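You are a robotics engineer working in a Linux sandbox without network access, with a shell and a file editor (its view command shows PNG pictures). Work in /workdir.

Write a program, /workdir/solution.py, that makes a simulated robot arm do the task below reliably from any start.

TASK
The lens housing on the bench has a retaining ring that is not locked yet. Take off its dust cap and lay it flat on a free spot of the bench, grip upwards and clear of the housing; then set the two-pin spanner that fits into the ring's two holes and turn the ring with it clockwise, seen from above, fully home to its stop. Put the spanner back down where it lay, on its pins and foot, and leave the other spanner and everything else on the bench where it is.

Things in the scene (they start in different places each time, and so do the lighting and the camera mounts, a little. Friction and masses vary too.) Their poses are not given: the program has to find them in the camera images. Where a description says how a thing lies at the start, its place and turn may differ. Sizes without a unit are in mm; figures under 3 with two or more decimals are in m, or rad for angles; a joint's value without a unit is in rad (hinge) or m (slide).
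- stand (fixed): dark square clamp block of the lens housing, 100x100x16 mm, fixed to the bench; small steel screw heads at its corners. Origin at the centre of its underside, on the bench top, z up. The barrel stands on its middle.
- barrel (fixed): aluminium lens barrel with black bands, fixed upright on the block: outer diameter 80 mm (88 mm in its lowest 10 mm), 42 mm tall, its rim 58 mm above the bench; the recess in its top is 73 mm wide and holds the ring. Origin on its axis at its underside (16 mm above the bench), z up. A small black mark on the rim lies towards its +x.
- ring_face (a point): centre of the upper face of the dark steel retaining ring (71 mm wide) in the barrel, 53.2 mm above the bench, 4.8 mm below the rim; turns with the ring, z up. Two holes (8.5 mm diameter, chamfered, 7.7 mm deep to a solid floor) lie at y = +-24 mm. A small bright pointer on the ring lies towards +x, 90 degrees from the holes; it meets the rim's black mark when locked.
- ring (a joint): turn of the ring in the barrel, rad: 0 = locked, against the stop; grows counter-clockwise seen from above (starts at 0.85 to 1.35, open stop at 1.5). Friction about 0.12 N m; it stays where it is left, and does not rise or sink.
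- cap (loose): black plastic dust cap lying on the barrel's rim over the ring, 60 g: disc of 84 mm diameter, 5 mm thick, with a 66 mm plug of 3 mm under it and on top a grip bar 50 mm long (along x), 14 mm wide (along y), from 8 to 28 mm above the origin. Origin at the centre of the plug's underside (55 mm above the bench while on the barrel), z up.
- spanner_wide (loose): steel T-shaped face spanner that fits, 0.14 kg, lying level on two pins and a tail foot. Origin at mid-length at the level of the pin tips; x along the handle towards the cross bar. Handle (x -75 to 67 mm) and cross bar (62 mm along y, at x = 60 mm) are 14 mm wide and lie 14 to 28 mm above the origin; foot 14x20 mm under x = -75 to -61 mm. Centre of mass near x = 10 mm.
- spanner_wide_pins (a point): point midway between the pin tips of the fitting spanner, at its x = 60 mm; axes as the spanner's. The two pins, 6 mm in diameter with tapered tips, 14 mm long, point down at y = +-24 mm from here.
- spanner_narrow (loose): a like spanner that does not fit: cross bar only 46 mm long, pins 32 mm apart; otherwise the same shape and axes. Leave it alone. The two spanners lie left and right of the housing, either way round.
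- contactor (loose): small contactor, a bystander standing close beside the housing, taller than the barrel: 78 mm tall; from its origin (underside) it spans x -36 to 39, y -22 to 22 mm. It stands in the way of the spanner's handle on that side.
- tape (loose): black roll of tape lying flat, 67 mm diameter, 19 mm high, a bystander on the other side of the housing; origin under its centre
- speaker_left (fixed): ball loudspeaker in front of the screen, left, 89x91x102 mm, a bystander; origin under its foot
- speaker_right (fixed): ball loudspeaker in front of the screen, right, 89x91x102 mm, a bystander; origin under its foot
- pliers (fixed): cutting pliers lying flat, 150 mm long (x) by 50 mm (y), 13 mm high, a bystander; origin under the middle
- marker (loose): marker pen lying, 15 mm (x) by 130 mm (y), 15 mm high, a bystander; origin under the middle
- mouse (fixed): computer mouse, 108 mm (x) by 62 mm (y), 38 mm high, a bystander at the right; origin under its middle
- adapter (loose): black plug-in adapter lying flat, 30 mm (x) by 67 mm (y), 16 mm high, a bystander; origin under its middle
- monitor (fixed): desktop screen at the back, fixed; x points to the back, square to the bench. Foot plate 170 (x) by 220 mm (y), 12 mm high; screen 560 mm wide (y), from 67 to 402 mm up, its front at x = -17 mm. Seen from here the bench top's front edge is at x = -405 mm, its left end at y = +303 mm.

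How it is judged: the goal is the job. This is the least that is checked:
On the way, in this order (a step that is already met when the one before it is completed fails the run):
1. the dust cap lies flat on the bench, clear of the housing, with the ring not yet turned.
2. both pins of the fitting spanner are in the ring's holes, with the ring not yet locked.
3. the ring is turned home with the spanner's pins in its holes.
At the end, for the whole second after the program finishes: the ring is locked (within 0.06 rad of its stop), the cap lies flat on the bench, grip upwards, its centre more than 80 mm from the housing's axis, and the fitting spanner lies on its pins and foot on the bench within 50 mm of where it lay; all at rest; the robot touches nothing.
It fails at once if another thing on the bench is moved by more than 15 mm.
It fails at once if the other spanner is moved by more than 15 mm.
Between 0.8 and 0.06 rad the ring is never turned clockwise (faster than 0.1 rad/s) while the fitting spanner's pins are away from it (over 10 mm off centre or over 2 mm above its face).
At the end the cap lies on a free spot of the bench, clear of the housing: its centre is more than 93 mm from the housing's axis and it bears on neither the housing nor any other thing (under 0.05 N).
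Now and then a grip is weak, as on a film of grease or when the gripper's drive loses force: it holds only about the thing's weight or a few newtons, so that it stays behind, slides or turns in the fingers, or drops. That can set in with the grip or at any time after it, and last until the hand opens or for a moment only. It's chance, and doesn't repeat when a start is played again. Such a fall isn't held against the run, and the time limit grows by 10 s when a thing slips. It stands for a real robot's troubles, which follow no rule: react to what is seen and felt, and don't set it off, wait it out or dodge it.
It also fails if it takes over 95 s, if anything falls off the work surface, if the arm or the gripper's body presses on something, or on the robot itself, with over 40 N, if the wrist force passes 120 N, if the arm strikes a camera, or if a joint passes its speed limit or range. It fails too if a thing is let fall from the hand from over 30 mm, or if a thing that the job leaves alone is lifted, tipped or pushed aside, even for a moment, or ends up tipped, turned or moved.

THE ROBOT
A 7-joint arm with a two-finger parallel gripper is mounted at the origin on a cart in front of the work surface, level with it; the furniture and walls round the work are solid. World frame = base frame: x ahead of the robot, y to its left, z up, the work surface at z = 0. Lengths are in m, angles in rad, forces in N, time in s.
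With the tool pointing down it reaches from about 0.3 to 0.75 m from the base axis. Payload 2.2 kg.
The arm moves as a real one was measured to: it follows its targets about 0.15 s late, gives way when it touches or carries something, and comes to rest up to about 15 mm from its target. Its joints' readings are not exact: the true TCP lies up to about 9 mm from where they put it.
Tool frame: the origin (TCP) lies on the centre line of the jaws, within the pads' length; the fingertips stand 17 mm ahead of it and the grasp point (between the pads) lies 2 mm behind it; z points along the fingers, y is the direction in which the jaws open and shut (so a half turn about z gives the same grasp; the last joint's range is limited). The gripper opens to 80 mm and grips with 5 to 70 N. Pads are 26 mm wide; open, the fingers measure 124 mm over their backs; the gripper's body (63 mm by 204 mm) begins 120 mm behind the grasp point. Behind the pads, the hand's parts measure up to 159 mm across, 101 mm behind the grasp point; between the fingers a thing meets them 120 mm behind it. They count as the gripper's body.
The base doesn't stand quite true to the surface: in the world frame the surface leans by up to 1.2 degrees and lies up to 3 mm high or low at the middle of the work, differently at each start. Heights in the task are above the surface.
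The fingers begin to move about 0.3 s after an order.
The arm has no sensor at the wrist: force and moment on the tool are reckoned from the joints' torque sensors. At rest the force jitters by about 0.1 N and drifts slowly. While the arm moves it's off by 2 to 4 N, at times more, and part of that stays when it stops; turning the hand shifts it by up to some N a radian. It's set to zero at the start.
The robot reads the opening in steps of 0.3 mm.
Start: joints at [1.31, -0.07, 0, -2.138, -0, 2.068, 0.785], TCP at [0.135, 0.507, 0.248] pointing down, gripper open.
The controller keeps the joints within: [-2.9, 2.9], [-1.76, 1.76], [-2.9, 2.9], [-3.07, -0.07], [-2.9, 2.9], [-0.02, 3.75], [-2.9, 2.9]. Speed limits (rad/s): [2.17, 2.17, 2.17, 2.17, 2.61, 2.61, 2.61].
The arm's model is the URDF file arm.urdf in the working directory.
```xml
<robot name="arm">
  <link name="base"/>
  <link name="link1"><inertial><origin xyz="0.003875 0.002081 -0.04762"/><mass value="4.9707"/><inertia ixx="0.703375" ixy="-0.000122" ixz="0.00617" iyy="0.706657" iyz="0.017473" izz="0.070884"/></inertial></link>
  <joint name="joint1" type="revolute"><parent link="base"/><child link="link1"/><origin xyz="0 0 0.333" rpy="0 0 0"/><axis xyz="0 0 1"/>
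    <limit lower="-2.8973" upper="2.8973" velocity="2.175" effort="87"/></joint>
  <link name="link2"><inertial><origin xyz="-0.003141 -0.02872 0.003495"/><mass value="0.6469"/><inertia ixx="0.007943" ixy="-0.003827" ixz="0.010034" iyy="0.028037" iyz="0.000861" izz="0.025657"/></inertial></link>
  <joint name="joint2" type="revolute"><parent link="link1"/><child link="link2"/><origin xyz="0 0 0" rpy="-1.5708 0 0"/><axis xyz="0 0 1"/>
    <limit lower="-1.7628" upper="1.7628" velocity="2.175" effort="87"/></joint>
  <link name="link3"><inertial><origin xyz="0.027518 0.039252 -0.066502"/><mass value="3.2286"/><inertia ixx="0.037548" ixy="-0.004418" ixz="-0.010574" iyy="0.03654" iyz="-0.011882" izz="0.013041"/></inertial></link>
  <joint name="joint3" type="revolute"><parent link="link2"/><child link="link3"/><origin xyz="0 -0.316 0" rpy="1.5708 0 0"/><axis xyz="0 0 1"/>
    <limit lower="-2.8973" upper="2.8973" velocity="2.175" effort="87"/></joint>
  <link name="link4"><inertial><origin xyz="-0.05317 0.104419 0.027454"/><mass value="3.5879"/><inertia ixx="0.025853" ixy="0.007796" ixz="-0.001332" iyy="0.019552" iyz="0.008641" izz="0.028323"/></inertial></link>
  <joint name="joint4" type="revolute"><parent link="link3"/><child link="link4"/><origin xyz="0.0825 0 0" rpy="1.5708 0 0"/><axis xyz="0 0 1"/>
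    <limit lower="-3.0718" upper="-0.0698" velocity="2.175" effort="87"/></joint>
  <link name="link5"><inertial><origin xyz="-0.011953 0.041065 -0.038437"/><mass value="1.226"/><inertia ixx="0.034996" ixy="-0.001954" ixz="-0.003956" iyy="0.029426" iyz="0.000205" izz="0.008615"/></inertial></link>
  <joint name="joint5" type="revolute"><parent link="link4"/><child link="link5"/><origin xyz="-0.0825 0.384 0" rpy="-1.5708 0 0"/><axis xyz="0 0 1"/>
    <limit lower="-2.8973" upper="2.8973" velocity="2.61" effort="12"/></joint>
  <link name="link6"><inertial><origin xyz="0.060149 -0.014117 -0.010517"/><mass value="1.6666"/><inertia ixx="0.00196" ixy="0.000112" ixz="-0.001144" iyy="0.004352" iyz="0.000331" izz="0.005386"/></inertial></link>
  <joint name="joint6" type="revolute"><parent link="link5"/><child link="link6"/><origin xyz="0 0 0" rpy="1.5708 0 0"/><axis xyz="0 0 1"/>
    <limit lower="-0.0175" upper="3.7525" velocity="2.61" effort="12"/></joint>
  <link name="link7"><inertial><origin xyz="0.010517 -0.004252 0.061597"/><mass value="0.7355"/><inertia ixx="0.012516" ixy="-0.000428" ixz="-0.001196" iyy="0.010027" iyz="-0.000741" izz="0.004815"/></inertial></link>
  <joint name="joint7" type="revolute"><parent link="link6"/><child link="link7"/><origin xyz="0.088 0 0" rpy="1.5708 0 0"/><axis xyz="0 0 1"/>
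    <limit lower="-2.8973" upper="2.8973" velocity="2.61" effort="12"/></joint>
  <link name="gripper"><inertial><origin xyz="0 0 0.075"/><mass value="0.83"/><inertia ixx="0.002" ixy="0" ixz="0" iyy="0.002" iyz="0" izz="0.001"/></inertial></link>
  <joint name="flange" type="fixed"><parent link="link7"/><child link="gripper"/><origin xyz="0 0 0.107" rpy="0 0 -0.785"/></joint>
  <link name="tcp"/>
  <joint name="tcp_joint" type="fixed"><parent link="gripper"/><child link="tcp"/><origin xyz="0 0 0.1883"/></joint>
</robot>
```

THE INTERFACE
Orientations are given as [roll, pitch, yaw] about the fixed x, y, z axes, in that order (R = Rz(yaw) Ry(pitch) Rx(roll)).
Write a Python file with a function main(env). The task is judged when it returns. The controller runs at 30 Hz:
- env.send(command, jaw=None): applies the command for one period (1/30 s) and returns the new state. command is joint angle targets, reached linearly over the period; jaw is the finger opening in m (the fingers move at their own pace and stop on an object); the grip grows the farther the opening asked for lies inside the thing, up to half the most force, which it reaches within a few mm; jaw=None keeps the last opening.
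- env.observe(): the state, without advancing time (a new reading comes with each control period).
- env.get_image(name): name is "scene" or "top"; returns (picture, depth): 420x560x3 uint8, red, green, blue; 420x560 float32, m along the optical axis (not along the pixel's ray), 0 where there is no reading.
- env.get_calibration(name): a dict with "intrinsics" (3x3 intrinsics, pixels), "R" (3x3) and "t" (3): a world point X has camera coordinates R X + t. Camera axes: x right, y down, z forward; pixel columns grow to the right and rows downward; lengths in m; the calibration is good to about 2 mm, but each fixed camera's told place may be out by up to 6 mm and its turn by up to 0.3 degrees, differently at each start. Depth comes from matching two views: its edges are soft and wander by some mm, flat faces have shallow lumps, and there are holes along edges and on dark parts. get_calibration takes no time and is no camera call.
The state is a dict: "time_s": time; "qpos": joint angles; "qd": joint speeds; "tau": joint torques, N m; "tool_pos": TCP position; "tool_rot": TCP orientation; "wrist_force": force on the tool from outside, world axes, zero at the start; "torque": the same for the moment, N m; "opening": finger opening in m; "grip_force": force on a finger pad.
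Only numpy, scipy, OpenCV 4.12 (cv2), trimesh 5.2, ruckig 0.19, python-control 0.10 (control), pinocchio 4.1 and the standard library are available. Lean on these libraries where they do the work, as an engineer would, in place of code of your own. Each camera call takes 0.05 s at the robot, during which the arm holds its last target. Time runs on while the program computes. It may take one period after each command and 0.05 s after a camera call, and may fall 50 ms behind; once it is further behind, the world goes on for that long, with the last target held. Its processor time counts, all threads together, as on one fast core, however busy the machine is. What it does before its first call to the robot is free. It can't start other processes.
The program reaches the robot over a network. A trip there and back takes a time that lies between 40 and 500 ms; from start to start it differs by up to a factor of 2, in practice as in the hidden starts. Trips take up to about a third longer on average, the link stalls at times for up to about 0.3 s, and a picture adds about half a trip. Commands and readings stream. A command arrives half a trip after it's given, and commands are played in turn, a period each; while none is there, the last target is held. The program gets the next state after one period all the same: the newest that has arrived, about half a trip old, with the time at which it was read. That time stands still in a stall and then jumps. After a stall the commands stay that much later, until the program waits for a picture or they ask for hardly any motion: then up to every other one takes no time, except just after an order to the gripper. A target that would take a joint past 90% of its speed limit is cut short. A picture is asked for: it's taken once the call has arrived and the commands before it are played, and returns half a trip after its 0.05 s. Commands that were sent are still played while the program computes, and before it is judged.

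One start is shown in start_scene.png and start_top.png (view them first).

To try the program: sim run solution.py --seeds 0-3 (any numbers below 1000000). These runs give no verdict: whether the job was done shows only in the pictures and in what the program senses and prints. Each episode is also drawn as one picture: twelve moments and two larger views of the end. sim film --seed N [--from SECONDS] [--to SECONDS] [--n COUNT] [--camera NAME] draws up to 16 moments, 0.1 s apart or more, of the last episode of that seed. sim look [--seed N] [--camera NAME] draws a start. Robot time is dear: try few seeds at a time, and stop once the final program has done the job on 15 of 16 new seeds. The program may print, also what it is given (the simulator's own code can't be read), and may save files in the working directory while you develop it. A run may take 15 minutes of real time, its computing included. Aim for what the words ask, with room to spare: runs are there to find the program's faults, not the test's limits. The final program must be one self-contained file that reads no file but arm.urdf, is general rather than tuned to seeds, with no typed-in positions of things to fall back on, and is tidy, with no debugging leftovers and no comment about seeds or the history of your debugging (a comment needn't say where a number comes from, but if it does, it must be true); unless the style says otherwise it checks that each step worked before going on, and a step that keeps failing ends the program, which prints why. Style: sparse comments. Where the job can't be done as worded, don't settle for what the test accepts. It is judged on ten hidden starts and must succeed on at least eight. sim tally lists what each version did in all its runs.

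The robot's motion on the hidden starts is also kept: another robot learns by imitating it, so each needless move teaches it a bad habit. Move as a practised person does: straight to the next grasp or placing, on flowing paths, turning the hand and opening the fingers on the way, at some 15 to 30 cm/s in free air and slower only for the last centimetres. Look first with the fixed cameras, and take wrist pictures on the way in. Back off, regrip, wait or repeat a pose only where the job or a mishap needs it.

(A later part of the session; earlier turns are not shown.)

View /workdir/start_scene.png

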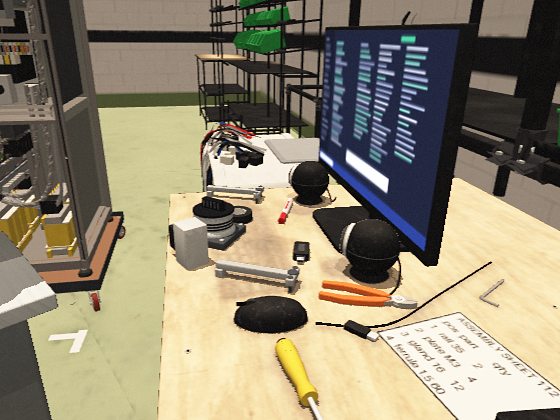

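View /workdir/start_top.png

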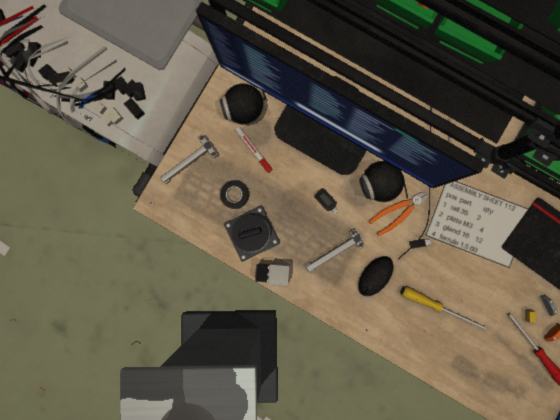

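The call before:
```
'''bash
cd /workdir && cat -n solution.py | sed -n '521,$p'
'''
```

```text
   521	        pin.framesForwardKinematics(self.model, self.data, self.state["qpos"])
   522	        return self.bench.actInv(self.data.oMf[self.model.getFrameId("link7")].act(-0.083 * UP)) + self.offset
   523	
   524	    def pose(self, q=None):
   525	        """The pose at some joint angles, by default the measured ones."""
   526	        q = self.state["qpos"] if q is None else q
   527	        pin.framesForwardKinematics(self.model, self.data, q)
   528	        hand = self.bench.actInv(self.data.oMf[self.tcp])
   529	        rough = 0.785 + q[0] + q[2] - q[6]
   530	        yaw = rough + wrap(np.arctan2(hand.rotation[0, 1], -hand.rotation[1, 1]) - rough)
   531	        return np.r_[hand.act(self.tip) + self.offset, yaw, np.arcsin(-hand.rotation[:2, 2] @ along(yaw))]
   532	
   533	    def refer(self, tip=None, offset=None):
   534	        """Changes what poses refer to, without moving."""
   535	        self.tip = self.tip if tip is None else tip
   536	        self.offset = self.offset if offset is None else offset
   537	        self.goal = self.pose(self.q)
   538	
   539	    def step(self, pose, yields=()):
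   540	        """One period. Joint friction is cancelled, and so is the remaining error, except along the axes `yields`."""
   541	        q = self.ik(pose, self.q)
   542	        self.slide = np.clip(self.slide + (q - self.q) / 0.002, -1, 1)
   543	        self.moved, self.goal, self.q = pose - self.goal, pose, q
   544	        self.past.append(q)
   545	        jacobian = self.jacobian(q, self.tcp)
   546	        due = np.array(self.past)[:13] - self.state["qpos"]  # the reading may lag by any of these
   547	        due = np.linspace(due[:-1], due[1:], 9).reshape(-1, 7)
   548	        error = due[np.argmin(np.linalg.norm(due @ jacobian.T * [1, 1, 1, 0.1, 0.1, 0.1], axis=1))]
   549	        error = error / (1 + (length(self.moved) / DT / 0.06) ** 2)
   550	        if yields:
   551	            error -= np.linalg.pinv(jacobian)[:, yields] @ jacobian[list(yields)] @ error
   552	        jacobian = self.jacobian(q, self.flange)
   553	        stiffness = jacobian.T @ self.HAND_STIFFNESS @ jacobian + self.JOINT_STIFFNESS
   554	        stuck = abs(self.state["qd"]) < 0.005
   555	        self.slide = np.clip(self.slide + stuck * 4 * DT * np.clip(error / 0.003, -1, 1), -1, 1)
   556	        self.trim += 0.8 * DT * stiffness @ np.clip(error, -0.01, 0.01)
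   557	        self.trim = np.clip(self.trim, -2 * self.FRICTION, 2 * self.FRICTION)
   558	        damping = jacobian.T @ self.HAND_DAMPING @ jacobian + self.JOINT_DAMPING
   559	        speed = np.clip((q - self.past[-2]) / DT, -2, 2)
   560	        speeding = np.clip((q - 2 * self.past[-2] + self.past[-3]) / DT ** 2, -4, 4)
   561	        dynamic = 0.9 * pin.crba(self.model, self.data, q) @ speeding + 0.4 * damping @ speed
   562	        self.dynamic += 0.5 * (dynamic - self.dynamic)
   563	        torque = 0.9 * self.FRICTION * self.slide + self.trim + self.dynamic + self.load * jacobian[2]
   564	        command = q + np.linalg.solve(stiffness, torque)
   565	        time = self.state["time_s"]
   566	        self.state = self.env.send(np.clip(command, self.LOWER, self.UPPER), jaw=self.jaw)
   567	        if self.state["time_s"] > time:
   568	            now = self.pose()
   569	            self.felt.append(Felt(self.state["time_s"], now[:2], now[2], self.state["wrist_force"][2],
   570	                                  -self.state["torque"] @ attitude(pose)[:, 2], self.state["grip_force"]))
   571	        if self.holding and self.state["opening"] < 0.006:
   572	            self.holding, self.load = False, 0.0
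   573	            raise Slipped("it is no longer between the fingers")
   574	
   575	    def go(self, *legs, yields=(), check=lambda: None):
   576	        for pose in flowing(self.goal, legs):
   577	            self.step(pose, yields)
   578	            check()
   579	
   580	    def hold(self, seconds, until=lambda: False, yields=()):
   581	        for _ in range(round(seconds / DT)):
   582	            self.step(self.goal, yields)
   583	            if until():
   584	                return True
   585	        return False
   586	
   587	    def resume(self):
   588	        """Catches up after a pause in the commands."""
   589	        self.past.extend([self.q] * 12)
   590	        self.step(self.goal)
   591	
   592	    def brake(self):
   593	        while length(self.moved) > 0.2 * MM:
   594	            self.step(self.goal + 0.7 * self.moved)
   595	
   596	    def recent(self, name, count):
   597	        return np.array([getattr(f, name) for f in self.felt][-count:])
   598	
   599	    def sinking(self):
   600	        return np.ptp(self.recent("z", 3)) / max(np.ptp(self.recent("time", 3)), DT)
   601	
   602	    def rise(self, name, count):
   603	        values = self.recent(name, count)
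   604	        return values[-2:].mean() - np.median(values)
   605	
   606	    def land(self, legs, lowest, speed, gentle=False):
   607	        """Follows the legs and creeps on down; returns the pose of contact, or None if there is none above `lowest`.
   608	        With `gentle`, a rise of the force counts even if the hand is still sinking."""
   609	        above = legs[-1].pose
   610	        path = flowing(self.goal, [*legs, Leg(above + (lowest - above[2]) * Z, speed, 0.006)])
   611	        for pose in [*path, *[path[-1]] * 15]:
   612	            creeping = pose[2] < above[2] + 0.002 and length(pose - above - (pose[2] - above[2]) * Z) < 0.002
   613	            self.step(pose, (2,) if creeping else ())
   614	            push = self.rise("force", 45 if gentle else 24)
   615	            stopped = self.sinking() < 0.6 * speed or gentle and self.pose()[2] < above[2] - 0.003
   616	            if creeping and (push > 8 or push > 2.2 and stopped and self.pose()[2] - pose[2] < 0.02 + speed * 0.3):
   617	                return self.pose()
   618	        return None
   619	
   620	    def ease(self, z):
   621	        """Takes the pressure off after a landing."""
   622	        self.go(Leg(self.goal + (z - self.goal[2]) * Z), yields=(2,))
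   623	
   624	    def grasp(self, weight):
   625	        """Closes the fingers on a 14 mm bar, giving way to it."""
   626	        for _ in range(2):
   627	            self.jaw = 0.0
   628	            self.hold(1.2, lambda: self.state["grip_force"] > 25 or self.state["opening"] < 0.006, (0, 1, 2))
   629	            self.hold(2 * DT, yields=(0, 1, 2))
   630	            on_bar = 0.008 < self.state["opening"] < 0.018
   631	            if on_bar and self.state["grip_force"] > 15:
   632	                self.holding, self.load = True, weight
   633	                return
   634	            self.put_down(self.goal[2], 0.028)
   635	            if not on_bar:
   636	                break
   637	        raise Slipped("the grip is not firm")
   638	
   639	    def put_down(self, z, opening):
   640	        self.jaw, self.holding, self.load = opening, False, 0.0
   641	        self.ease(z)
   642	        if not self.hold(1.6, lambda: self.state["opening"] > 0.018, (0, 1, 2)):
   643	            raise Failed("the fingers do not open")
   644	
   645	
   646	# ---------------------------------------------------------------- the job
   647	
   648	Plan = namedtuple("Plan", "tip flip pick seat")
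   649	
   650	
   651	
   652	class Job:
   653	    def __init__(self, env):
   654	        self.env, self.calibration = env, env.get_calibration("top")
   655	        self.first = self.view = View([env.get_image("top") for _ in range(2)], self.calibration)
   656	        self.housing = find_housing(self.first)
   657	        self.cap, self.cap_base = find_grip(self.first, self.housing, CAP_ON_BARREL)[0], CAP_ON_BARREL
   658	        self.spanner = find_spanner(self.first)
   659	        self.clutter = Clutter(self.first, self.housing)
   660	        self.lay = self.spanner.pose
   661	        self.home = self.eased_home()
   662	        print('eased',(self.home-self.lay)/MM)
   663	        self.arm = Arm(env, MODEL, self.first.bench)
   664	        self.ring, self.stop_felt, self.locked = None, False, False
   665	        self.clues = [(axis, 0.0, 0.007) for axis in np.eye(2)]
   666	
   667	    def picture(self, count=1):
   668	        shots = [self.env.get_image("top") for _ in range(count)]
   669	        self.arm.resume()
   670	        return View(shots, self.calibration, self.first.bench)
   671	
   672	    # ---- where the arm may be
   673	
   674	    def gap(self, q):
   675	        """Distance from the arm's body to the tall things."""
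   676	        return (self.clutter.tall.query(self.arm.balls(q), distance_upper_bound=0.15)[0] - Arm.RADII).min()
   677	
   678	    def in_sight(self, q, points, margin=0.004):
   679	        balls, rays = self.arm.balls(q) - self.first.eye, points - self.first.eye
   680	        rays /= np.linalg.norm(rays, axis=1, keepdims=True)
   681	        return np.all((balls ** 2).sum(1) - (rays @ balls.T) ** 2 > (Arm.RADII + margin) ** 2, 1)
   682	
   683	    def route(self, end, outline=FINGER_POINTS, turn=0.0, margin=0.025, start=None):
   684	        """Legs up, over everything on the way, and down to `end`, for an outline whose underside is at the tip;
   685	        the corners are rounded as widely as the things below allow."""
   686	        start = self.arm.goal if start is None else start
   687	        z = self.clutter.tops_under(outline, np.linspace(start, end, 25), turn).max() + margin
   688	
   689	        def legs(leave, arrive):
   690	            return [Leg(start + max(z - start[2], 0) * Z), Leg(end + max(z - end[2], 0) * Z, FAST, leave),
   691	                    Leg(end, FAST, arrive)]
   692	
   693	        def clear(legs):
   694	            path = flowing(start, legs)[::2]
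   695	            path = path[[min(length((p - start) * (1 - Z)), length((p - end) * (1 - Z))) > 0.002 for p in path]]
   696	            return np.all(path[:, 2] > self.clutter.tops_under(outline, path, turn) + 0.45 * margin)
   697	
   698	        blends = (0.09, 0.06, 0.04, 0.025)
   699	        leave = next((b for b in blends if clear(legs(b, 0.012))), 0.012)
   700	        return legs(leave, next((b for b in blends if clear(legs(leave, b))), 0.012))
   701	
   702	    def viewpoint(self, near, points):
   703	        """The pose nearest to `near` at which the arm hides none of the points."""
   704	        shifts = grid(-0.3, 0.12, -0.36, 0.42, 0.03).reshape(-1, 2)
   705	        detour = np.hypot(*shifts.T) + 0.7 * np.hypot(*(near[:2] + shifts - self.arm.goal[:2]).T)
   706	        for shift in shifts[np.argsort(detour)]:
   707	            pose = near + np.r_[shift, 0, 0, 0]
   708	            q = self.arm.joints(pose) if np.hypot(*pose[:2]) > 0.3 and pose[0] > 0.15 else None
   709	            if q is not None and self.in_sight(q, points, 0.01).all() and self.gap(q) > 0.025:
   710	                return pose
   711	        raise Failed("there is no pose that leaves the camera a free view")
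   712	
   713	    def look(self, near, points, count=1, margin=0.025):
   714	        legs = self.route(self.viewpoint(near, points), margin=margin)
   715	        self.arm.go(*legs[:2])
   716	        self.arm.hold(0.1)
   717	        unknown = self.view is self.first
   718	        self.view = self.picture(count)
   719	        if unknown:
   720	            self.learn_from_wrist()
   721	
   722	    def look_after_mishap(self):
   723	        """Gets out of the way of all that the hand has just passed over."""
   724	        arm = self.arm
   725	        arm.brake()
   726	        places = [f.place for f in arm.felt][::11]
   727	        arm.refer(tip=FINGERTIP * UP)
   728	        near = np.r_[arm.goal[:2], 0.14, np.clip(arm.goal[3], -1.2, 2.2), 0]
   729	        points = [at_height(place + r * CIRCLE, 0.02) for place in places for r in (0.05, 0.12)]
   730	        self.look(near, np.vstack([self.ring_points(), *points]), 2, margin=0.06)
   731	
   732	    def ring_points(self):
   733	        return at_height(self.housing + 0.04 * CIRCLE, RIM)
   734	
   735	    # ---- where the hand truly is
   736	
   737	    def reading(self):
   738	        return self.arm.pose()[:2] - self.arm.offset[:2]
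   739	
   740	    def learn(self, *clues):
   741	        """Each clue is (a, b, spread) for a . offset = b."""
   742	        self.clues += clues
   743	        a, b, spread = map(np.array, zip(*self.clues))
   744	        offset = np.linalg.lstsq(a / spread[:, None], b / spread, rcond=None)[0]
   745	        self.arm.refer(offset=np.r_[offset, self.arm.offset[2]])
   746	
   747	    def doubt(self, direction):
   748	        return np.sqrt(direction @ np.linalg.solve(sum(np.outer(a, a) / s ** 2 for a, _, s in self.clues), direction))
   749	
   750	    def learn_from_wrist(self):
   751	        centre = self.arm.wrist_top()
   752	        seen, score = fit_wrist(self.view, centre)
   753	        print('wrist',(seen-centre[:2]+self.arm.offset[:2])/MM,score)
   754	        if score > 0.6:
   755	            self.learn(*zip(np.eye(2), seen - centre[:2] + self.arm.offset[:2], (0.003, 0.003)))
   756	
   757	    def learn_from_sighting(self, taken, seen):
   758	        """Both are (hand yaw, seen place - reading) of a thing centred in the jaws and fixed along them,
   759	        unless it has slipped: then the clues contradict the others and are dropped."""
   760	        x0, x1, y1 = along(taken[0]), along(seen[0]), along(seen[0] + np.pi / 2)
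   761	        clues = (y1, y1 @ seen[1], 0.002), (x1 - x0, x1 @ seen[1] - x0 @ taken[1], 0.003)
   762	        print('clue',[round((a @ self.arm.offset[:2] - b) / np.hypot(s, self.doubt(a)),1) for a,b,s in clues])
   763	        if all(abs(a @ self.arm.offset[:2] - b) < 2.6 * np.hypot(s, self.doubt(a)) for a, b, s in clues):
   764	            self.learn(*clues)
   765	
   766	    # ---- planning
   767	
   768	    def neighbours(self, pose):
   769	        """Points, in the frame of a spanner lying at `pose`, where the bench around it is not bare."""
   770	        p = grid(-0.16, 0.032, -0.056, 0.056, 2 * MM).reshape(-1, 2)
   771	        foreign = abs(self.first.warmth(placed(p, pose), 0.014) - self.clutter.wood) > 0.25
   772	        own = turned(placed(p, pose) - self.lay[:2], -self.lay[2])
   773	        return p[foreign & (tee(own) < -0.007)]
   774	
   775	    def eased_home(self):
   776	        """Where the spanner lay, moved off a close neighbour or the bench's edge by a few millimetres."""
   777	        near = self.neighbours(self.lay)
   778	        shifts = grid(-0.006, 0.006, -0.006, 0.006, 2 * MM).reshape(-1, 2)
   779	        shift = min(shifts, key=lambda s: np.maximum(tee(near - s) + 0.012, 0).sum() + 3 * np.linalg.norm(s))
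   780	        return np.r_[placed(shift, self.lay), self.lay[2]]
   781	
   782	    def grip_reach(self):
   783	        """How far from the pins to take the handle: near its centre of mass, yet clear of the rim and of neighbours."""
< truncated lines 264-326 >
...  clutter = self.clutter
   847	        reach = np.linalg.norm(clutter.xy, axis=-1)
   848	        free = ((clutter.room > CAP_RADIUS + 0.012) & (disc(clutter.xy, 0.12, *self.housing) < 0)
   849	                & (reach > 0.35) & (reach < 0.7))
   850	        spots = clutter.xy[free]
   851	        cost = (np.linalg.norm(spots - self.cap[:2], axis=1) + 0.5 * np.linalg.norm(spots - self.home[:2], axis=1)
   852	                + 12 * np.maximum(CAP_RADIUS + 0.03 - clutter.room[free], 0))
   853	        q = self.arm.joints(hover)
   854	        if q is not None and len(spots):
   855	            rims = at_height((spots[:, None] + 0.05 * CIRCLE).reshape(-1, 2), CAP_DISC)
   856	            cost += 0.15 * (1 - self.in_sight(q, rims).reshape(len(spots), -1).mean(1))
   857	        for spot in spots[np.argsort(cost)]:
   858	            q = self.arm.joints(np.r_[spot, CAP_DISC, hover[3], 0])
   859	            if q is not None and self.gap(q) > 0.025:
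   860	                return spot
   861	        raise Failed("there is no free spot for the cap")
   862	
   863	    # ---- the cap
   864	
   865	    def take_cap(self, next_yaw, seated):
   866	        """Finds the cap's disc with the fingertips and grips the bar just above it."""
   867	        arm = self.arm
   868	        top = self.cap_base + CAP_DISC
   869	        grips = [np.r_[self.cap[:2], top + 0.014, self.cap[2] + k * np.pi, 0] for k in range(-2, 3)]
   870	        grips = [g for g in grips if arm.joints(g) is not None]
   871	        if not grips:
   872	            raise Failed("the cap is out of reach")
   873	        grip = min(grips, key=lambda g: abs(g[3] - next_yaw) + 0.3 * abs(g[3] - arm.goal[3]))
   874	        arm.jaw = 0.05
   875	        self.clutter.put_cap(self.cap[:2], self.cap_base)
   876	        contact = arm.land(self.route(grip, margin=0.035), top - 0.025, 0.03)
   877	        if contact is None or contact[2] > top + 0.018:
   878	            raise Slipped("the fingers did not come down beside the grip")
   879	        arm.jaw = 0.0
   880	        arm.ease(contact[2] + 0.002)
   881	        if seated:
   882	            arm.refer(offset=arm.offset + (top - contact[2]) * UP)
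   883	        arm.grasp(0.6)
   884	        taken = (arm.pose()[3], self.cap[:2] - self.reading())
   885	        arm.refer(tip=arm.tip + (CAP_DISC + 0.002) * UP)
   886	        if seated:
   887	            across = along(taken[0] + np.pi / 2)
   888	            self.learn((across, across @ taken[1], 0.004))
   889	        self.clutter.put_cap(None)
   890	        return taken
   891	
   892	    def lay_cap(self, spot, yaw):
   893	        arm = self.arm
   894	        legs = self.route(np.r_[spot, 0.01, yaw, 0], CAP_RADIUS * np.vstack([CIRCLE, CIRCLE / 2]), margin=0.022,
   895	                          start=np.r_[arm.pose()[:2], arm.goal[2:]])
   896	        contact = arm.land(legs, -0.025, 0.025)
   897	        if contact is None:
   898	            raise Failed("the cap does not reach the bench")
   899	        print(f"cap down at {contact[2] / MM:.1f} mm")
   900	        laid = (arm.pose()[3], self.reading())
   901	        arm.put_down(contact[2] + 0.002, 0.036)
   902	        arm.refer(tip=FINGERTIP * UP)
   903	        self.clutter.put_cap(spot)
   904	        return laid
   905	
   906	    def cap_lies_free(self, centre):
   907	        around = self.view.sample(self.view.height, centre + 0.033 * along(np.linspace(0, 2 * np.pi, 40)), CAP_DISC)
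   908	        print('free',self.clutter.room[self.clutter.cells(centre)],np.percentile(around,[20,50,80])/MM,find_grip(self.view, centre, 0.0)[1])
   909	        return (self.clutter.room[self.clutter.cells(centre)] > CAP_RADIUS + 0.002
   910	                and np.linalg.norm(centre - self.housing) > 0.102
   911	                and np.percentile(around, 80) < CAP_DISC + 0.008 and find_grip(self.view, centre, 0.0)[1] > 0.35)
   912	
   913	    def uncap(self):
   914	        hover = self.over_spanner()
   915	        for attempt in range(ATTEMPTS):
   916	            try:
   917	                spot = self.free_spot(hover)
   918	                taken = self.take_cap(hover[3], seated=attempt == 0)
   919	                laid = self.lay_cap(spot, hover[3])
   920	                self.look(hover, np.vstack([self.ring_points(), at_height(spot + 0.04 * CIRCLE, CAP_DISC)]))
   921	                centre, score = fit_cap(self.view, spot, 0.024)
   922	                print('cap',(centre-spot)/MM,score)
   923	                if score < 0.6 or not self.cap_lies_free(centre):
   924	                    raise Slipped("it does not lie flat and free where it was put")
   925	                self.learn_from_sighting(taken, (laid[0], centre - laid[1]))
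   926	                print('offset',self.arm.offset/MM)
   927	                return
   928	            except Slipped as mishap:
   929	                print("cap:", mishap)
   930	                self.look_after_mishap()
   931	                self.cap, self.cap_base = find_cap(self.view, self.first, self.housing)
   932	                self.clutter.put_cap(self.cap[:2], self.cap_base)
   933	                if self.cap_lies_free(self.cap[:2]):
   934	                    return
   935	        raise Failed("the cap could not be laid on the bench")
   936	
   937	    # ---- the spanner
   938	
   939	    def take_spanner(self, plan):
   940	        arm = self.arm
   941	        arm.refer(tip=plan.tip)
   942	        disturbed = bool(self.spanner.z or self.spanner.rise)
   943	        beside = self.neighbours(self.spanner.pose)
   944	        beside = abs(beside[abs(beside[:, 0] + abs(plan.tip[0])) < 0.02, 1]).min(initial=0.028)
   945	        needed = 0.02 + 4 * self.doubt(along(plan.pick[3] + np.pi / 2)) + 0.01 * disturbed
   946	        arm.jaw = min(max(needed, 2 * beside - 0.018), 0.044)
   947	        above = plan.pick + 0.02 * Z
   948	        fingers = FINGER_POINTS + (attitude(plan.pick[4] * LEAN) @ (FINGERTIP * UP - plan.tip))[:2]
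   949	        legs = self.route(above, fingers, margin=0.006 + 0.04 * disturbed)[:2]
   950	
   951	        def unhindered():
   952	            if arm.recent("grip", 2).min() > 1.5:
   953	                raise Slipped("a fingertip came down on something")
   954	
   955	        arm.go(*legs, Leg(plan.pick, 0.07, 0.008), check=unhindered)
   956	        arm.hold(0.2, unhindered)
   957	        arm.grasp(1.4)
   958	        pose = arm.pose()
   959	        print('picked',(pose-plan.pick)/MM,plan.tip[0])
   960	        arm.refer(tip=arm.tip + (self.spanner.z - pose[2]) * attitude(pose).T @ UP)
   961	        return pose[3], self.spanner.pose[:2] - self.reading()
   962	
   963	    def sight_spanner(self, plan, taken):
   964	        """Measures where the held spanner is, and makes its pins the tip."""
   965	        arm = self.arm
   966	        view = self.picture()
   967	        pose = arm.pose()
   968	        self.env.extra.append(('sight',len(self.env.img)-1,planar(pose, plan.flip), pose[2] + SPANNER_TOP))
   969	        seen = fit_held_spanner(view, planar(pose, plan.flip), pose[2] + SPANNER_TOP)
   970	        self.learn_from_sighting(taken, (pose[3], seen[:2] - self.reading()))
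   971	        arm.refer(tip=arm.tip + attitude(pose).T @ np.r_[seen[:2] - arm.pose()[:2], 0])
   972	
   973	    def seat_pins(self, seat):
   974	        """Lowers the pins lightly, as the spanner tips in the fingers under a few newtons; where they stall, wiggles."""
   975	        arm = self.arm
   976	        contact = arm.land([Leg(seat + 0.006 * Z, 0.04)], RING_FACE - HOLE_DEPTH - 0.01, 0.014, gentle=True)
   977	        if contact is None:
   978	            raise Slipped("the pins met nothing")
   979	        print('contact',(contact-seat)/MM)
   980	        idle = np.median(arm.recent("force", 45))
   981	        goal, phase, sent = np.r_[seat[:2], contact[2] - 0.003, seat[3:]], 0.0, deque(maxlen=14)
   982	        for _ in range(round(8 / DT)):
   983	            pose = arm.pose()
   984	            depth = RING_FACE - pose[2]
   985	            sent.append(goal[:2].copy())
   986	            if depth > 0.0065 or depth > 0.003 and np.linalg.norm(sent[0] - pose[:2]) > 0.0033:
   987	                print('found',_*DT,phase,(pose-seat)/MM)
   988	                return np.r_[pose[:2], pose[2] - 0.002, seat[3:]]
   989	            if -np.diff(arm.recent("z", 9)).sum() > 0.8 * MM:
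   990	                goal[:2] += 0.15 * (pose[:2] - goal[:2])
   991	            else:
   992	                phase += DT
   993	                goal[:2] += 0.3 * (seat[:2] + 0.003 * np.sqrt(phase) * along(7 * np.sqrt(phase)) - goal[:2])
   994	            goal[2] -= 0.003 * DT * (2.2 + idle - arm.recent("force", 3).mean())
   995	            goal[2] = np.clip(goal[2], pose[2] - 0.006, pose[2] - 0.001)
   996	            arm.step(arm.goal + 0.5 * (goal - arm.goal), (2,))
   997	        raise Slipped("the pins did not find the holes")
   998	
   999	    def turn_ring(self, start, angle):
  1000	        """Turns clockwise, following the pins, until the stop is felt; then takes the twist off them."""
  1001	        arm = self.arm
  1002	        free = (0, 1, 2, 5)
  1003	        near = start - angle * YAW
  1004	        drift = np.zeros(5)
  1005	        for pose in flowing(arm.goal, [Leg(start), Leg(near, 0.16, 0.002), Leg(near - 0.4 * YAW, 0.04, 0.008)]):
  1006	            drift[:2] += 0.06 * (arm.pose() - pose - drift)[:2]
  1007	            drift[2] = np.clip(arm.pose()[2] - 0.002 - start[2], -0.004, drift[2])
  1008	            arm.step(pose + drift, free)
  1009	            yaw, twist = arm.pose()[3], arm.rise("twist", 45)
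  1010	            prised = arm.rise("grip", 45)
  1011	            if yaw < near[3] - 0.08 and (twist > 0.35 or prised > 0.15) or twist > 0.6 and prised > 1.0:
  1012	                print('stop',start[3]-yaw-angle,twist,prised,(arm.pose()-start)/MM)
  1013	                arm.go(Leg(np.r_[arm.pose()[:3], yaw + 0.08, start[4]]), yields=free)
  1014	                self.stop_felt = True
  1015	                return
  1016	        raise Slipped("the ring's stop was not felt")
  1017	
  1018	    def lock_ring(self, plan, taken):
  1019	        arm = self.arm
  1020	
  1021	        def firm():
  1022	            if arm.recent("grip", 6).max() < 10:
  1023	                raise Slipped("the grip has gone weak")
  1024	
  1025	        seat = np.r_[self.ring.centre, plan.seat[2:]]
  1026	        aside = self.home[:2] - self.lay[:2] if self.spanner.pose is self.lay else np.zeros(2)
  1027	        freed = arm.goal + np.r_[aside, np.linalg.norm(aside), 0, 0]
  1028	        arm.go(Leg(freed), *self.route(seat + 0.014 * Z, SPANNER_POINTS, plan.flip, 0.022, freed), check=firm)
  1029	        arm.hold(0.25, firm)
  1030	        self.sight_spanner(plan, taken)
  1031	        self.turn_ring(self.seat_pins(seat), self.ring.pointer - self.ring.mark)
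  1032	
  1033	    def lay_spanner(self, plan, home, leeway):
  1034	        """Sets the spanner down at `home`; `leeway` is how far it may hang lower than it should."""
  1035	        arm = self.arm
  1036	        legs = self.route(home + leeway * Z, SPANNER_POINTS, plan.flip, margin=0.014 + leeway)
  1037	        contact = arm.land(legs, -0.025, 0.025)
  1038	        if contact is None:
  1039	            raise Failed("the spanner does not reach the bench")
  1040	        print('down',(contact-home)/MM)
  1041	        arm.put_down(contact[2], 0.026)
  1042	        arm.refer(tip=FINGERTIP * UP)
  1043	
  1044	    def use_spanner(self):
  1045	        """Picks the spanner up, locks the ring if that is still to do and the spanner stood level, and puts it home."""
  1046	        arm, spanner = self.arm, self.spanner
  1047	        turning = not (self.locked or spanner.z or spanner.rise)
  1048	        plan = self.plan_turn(self.ring.pointer, self.ring.pointer - self.ring.mark) if turning else self.plan_return()
  1049	        if plan is None:
  1050	            raise Failed("there is no way to take and swing the spanner")
  1051	        print('plan',plan)
  1052	        taken = self.take_spanner(plan)
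  1053	        q_taken, leeway = arm.state["qpos"].copy(), 0.008 if turning else 0.022
  1054	        if turning:
  1055	            try:
  1056	                self.lock_ring(plan, taken)
  1057	            except Slipped as mishap:
  1058	                if not arm.holding:
  1059	                    raise
  1060	                print("spanner:", mishap)
  1061	                arm.brake()
  1062	                leeway = 0.022
  1063	        home = self.home_pose(plan)
  1064	        if turning and np.linalg.norm(spanner.pose[:2] - self.home[:2]) < 0.02:
  1065	            home[:3] = arm.pose(q_taken)[:3] + np.r_[self.home[:2] - spanner.pose[:2], 0]
  1066	        self.lay_spanner(plan, home, leeway)
  1067	
  1068	    def spanner_is_home(self):
  1069	        pose, z, rise = self.spanner
  1070	        return not (z or rise) and np.linalg.norm(placed([-0.06, 0], pose) - placed([-0.06, 0], self.home)) < 0.02
  1071	
  1072	    def lock(self):
  1073	        self.ring = find_ring(self.view, self.housing)
  1074	        print('ring',self.ring,self.ring.pointer-self.ring.mark)
  1075	        for _ in range(ATTEMPTS + 1):
  1076	            try:
  1077	                self.use_spanner()
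  1078	                self.look(self.arm.goal + 0.05 * Z, np.vstack([
  1079	                    self.ring_points(), at_height(placed(SPANNER_POINTS[::3], self.home), SPANNER_TOP)]))
  1080	                self.spanner, score = fit_spanner(self.view, self.home)
  1081	                print('home',(self.spanner.pose-self.home)/MM,self.spanner[1:],score)
  1082	                if score < 0.5:
  1083	                    raise Slipped("it does not lie where it was put")
  1084	            except Slipped as mishap:
  1085	                print("spanner:", mishap)
  1086	                self.look_after_mishap()
  1087	                self.spanner = find_spanner(self.view)
  1088	            if tee(turned(self.housing - self.spanner.pose[:2], -self.spanner.pose[2])) < -0.04:
  1089	                self.ring = find_ring(self.view, self.housing, self.ring.mark)
  1090	                left = self.ring.pointer - self.ring.mark
  1091	                print('left',left)
  1092	                self.locked = self.stop_felt = self.stop_felt and left < 0.05
  1093	            if self.locked and self.spanner_is_home():
  1094	                return
  1095	        raise Failed("the spanner could not be put back" if self.locked else "the ring could not be locked")
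  1096	
  1097	
  1098	def main(env):
  1099	    np.set_printoptions(precision=2,suppress=True)
  1100	    try:
  1101	        job = Job(env)
  1102	        job.uncap()
  1103	        print("the cap lies on the bench")
  1104	        job.lock()
  1105	        print("the ring is locked and the spanner is back")
  1106	    except Failed as reason:
  1107	        print("stopped:", reason)
```

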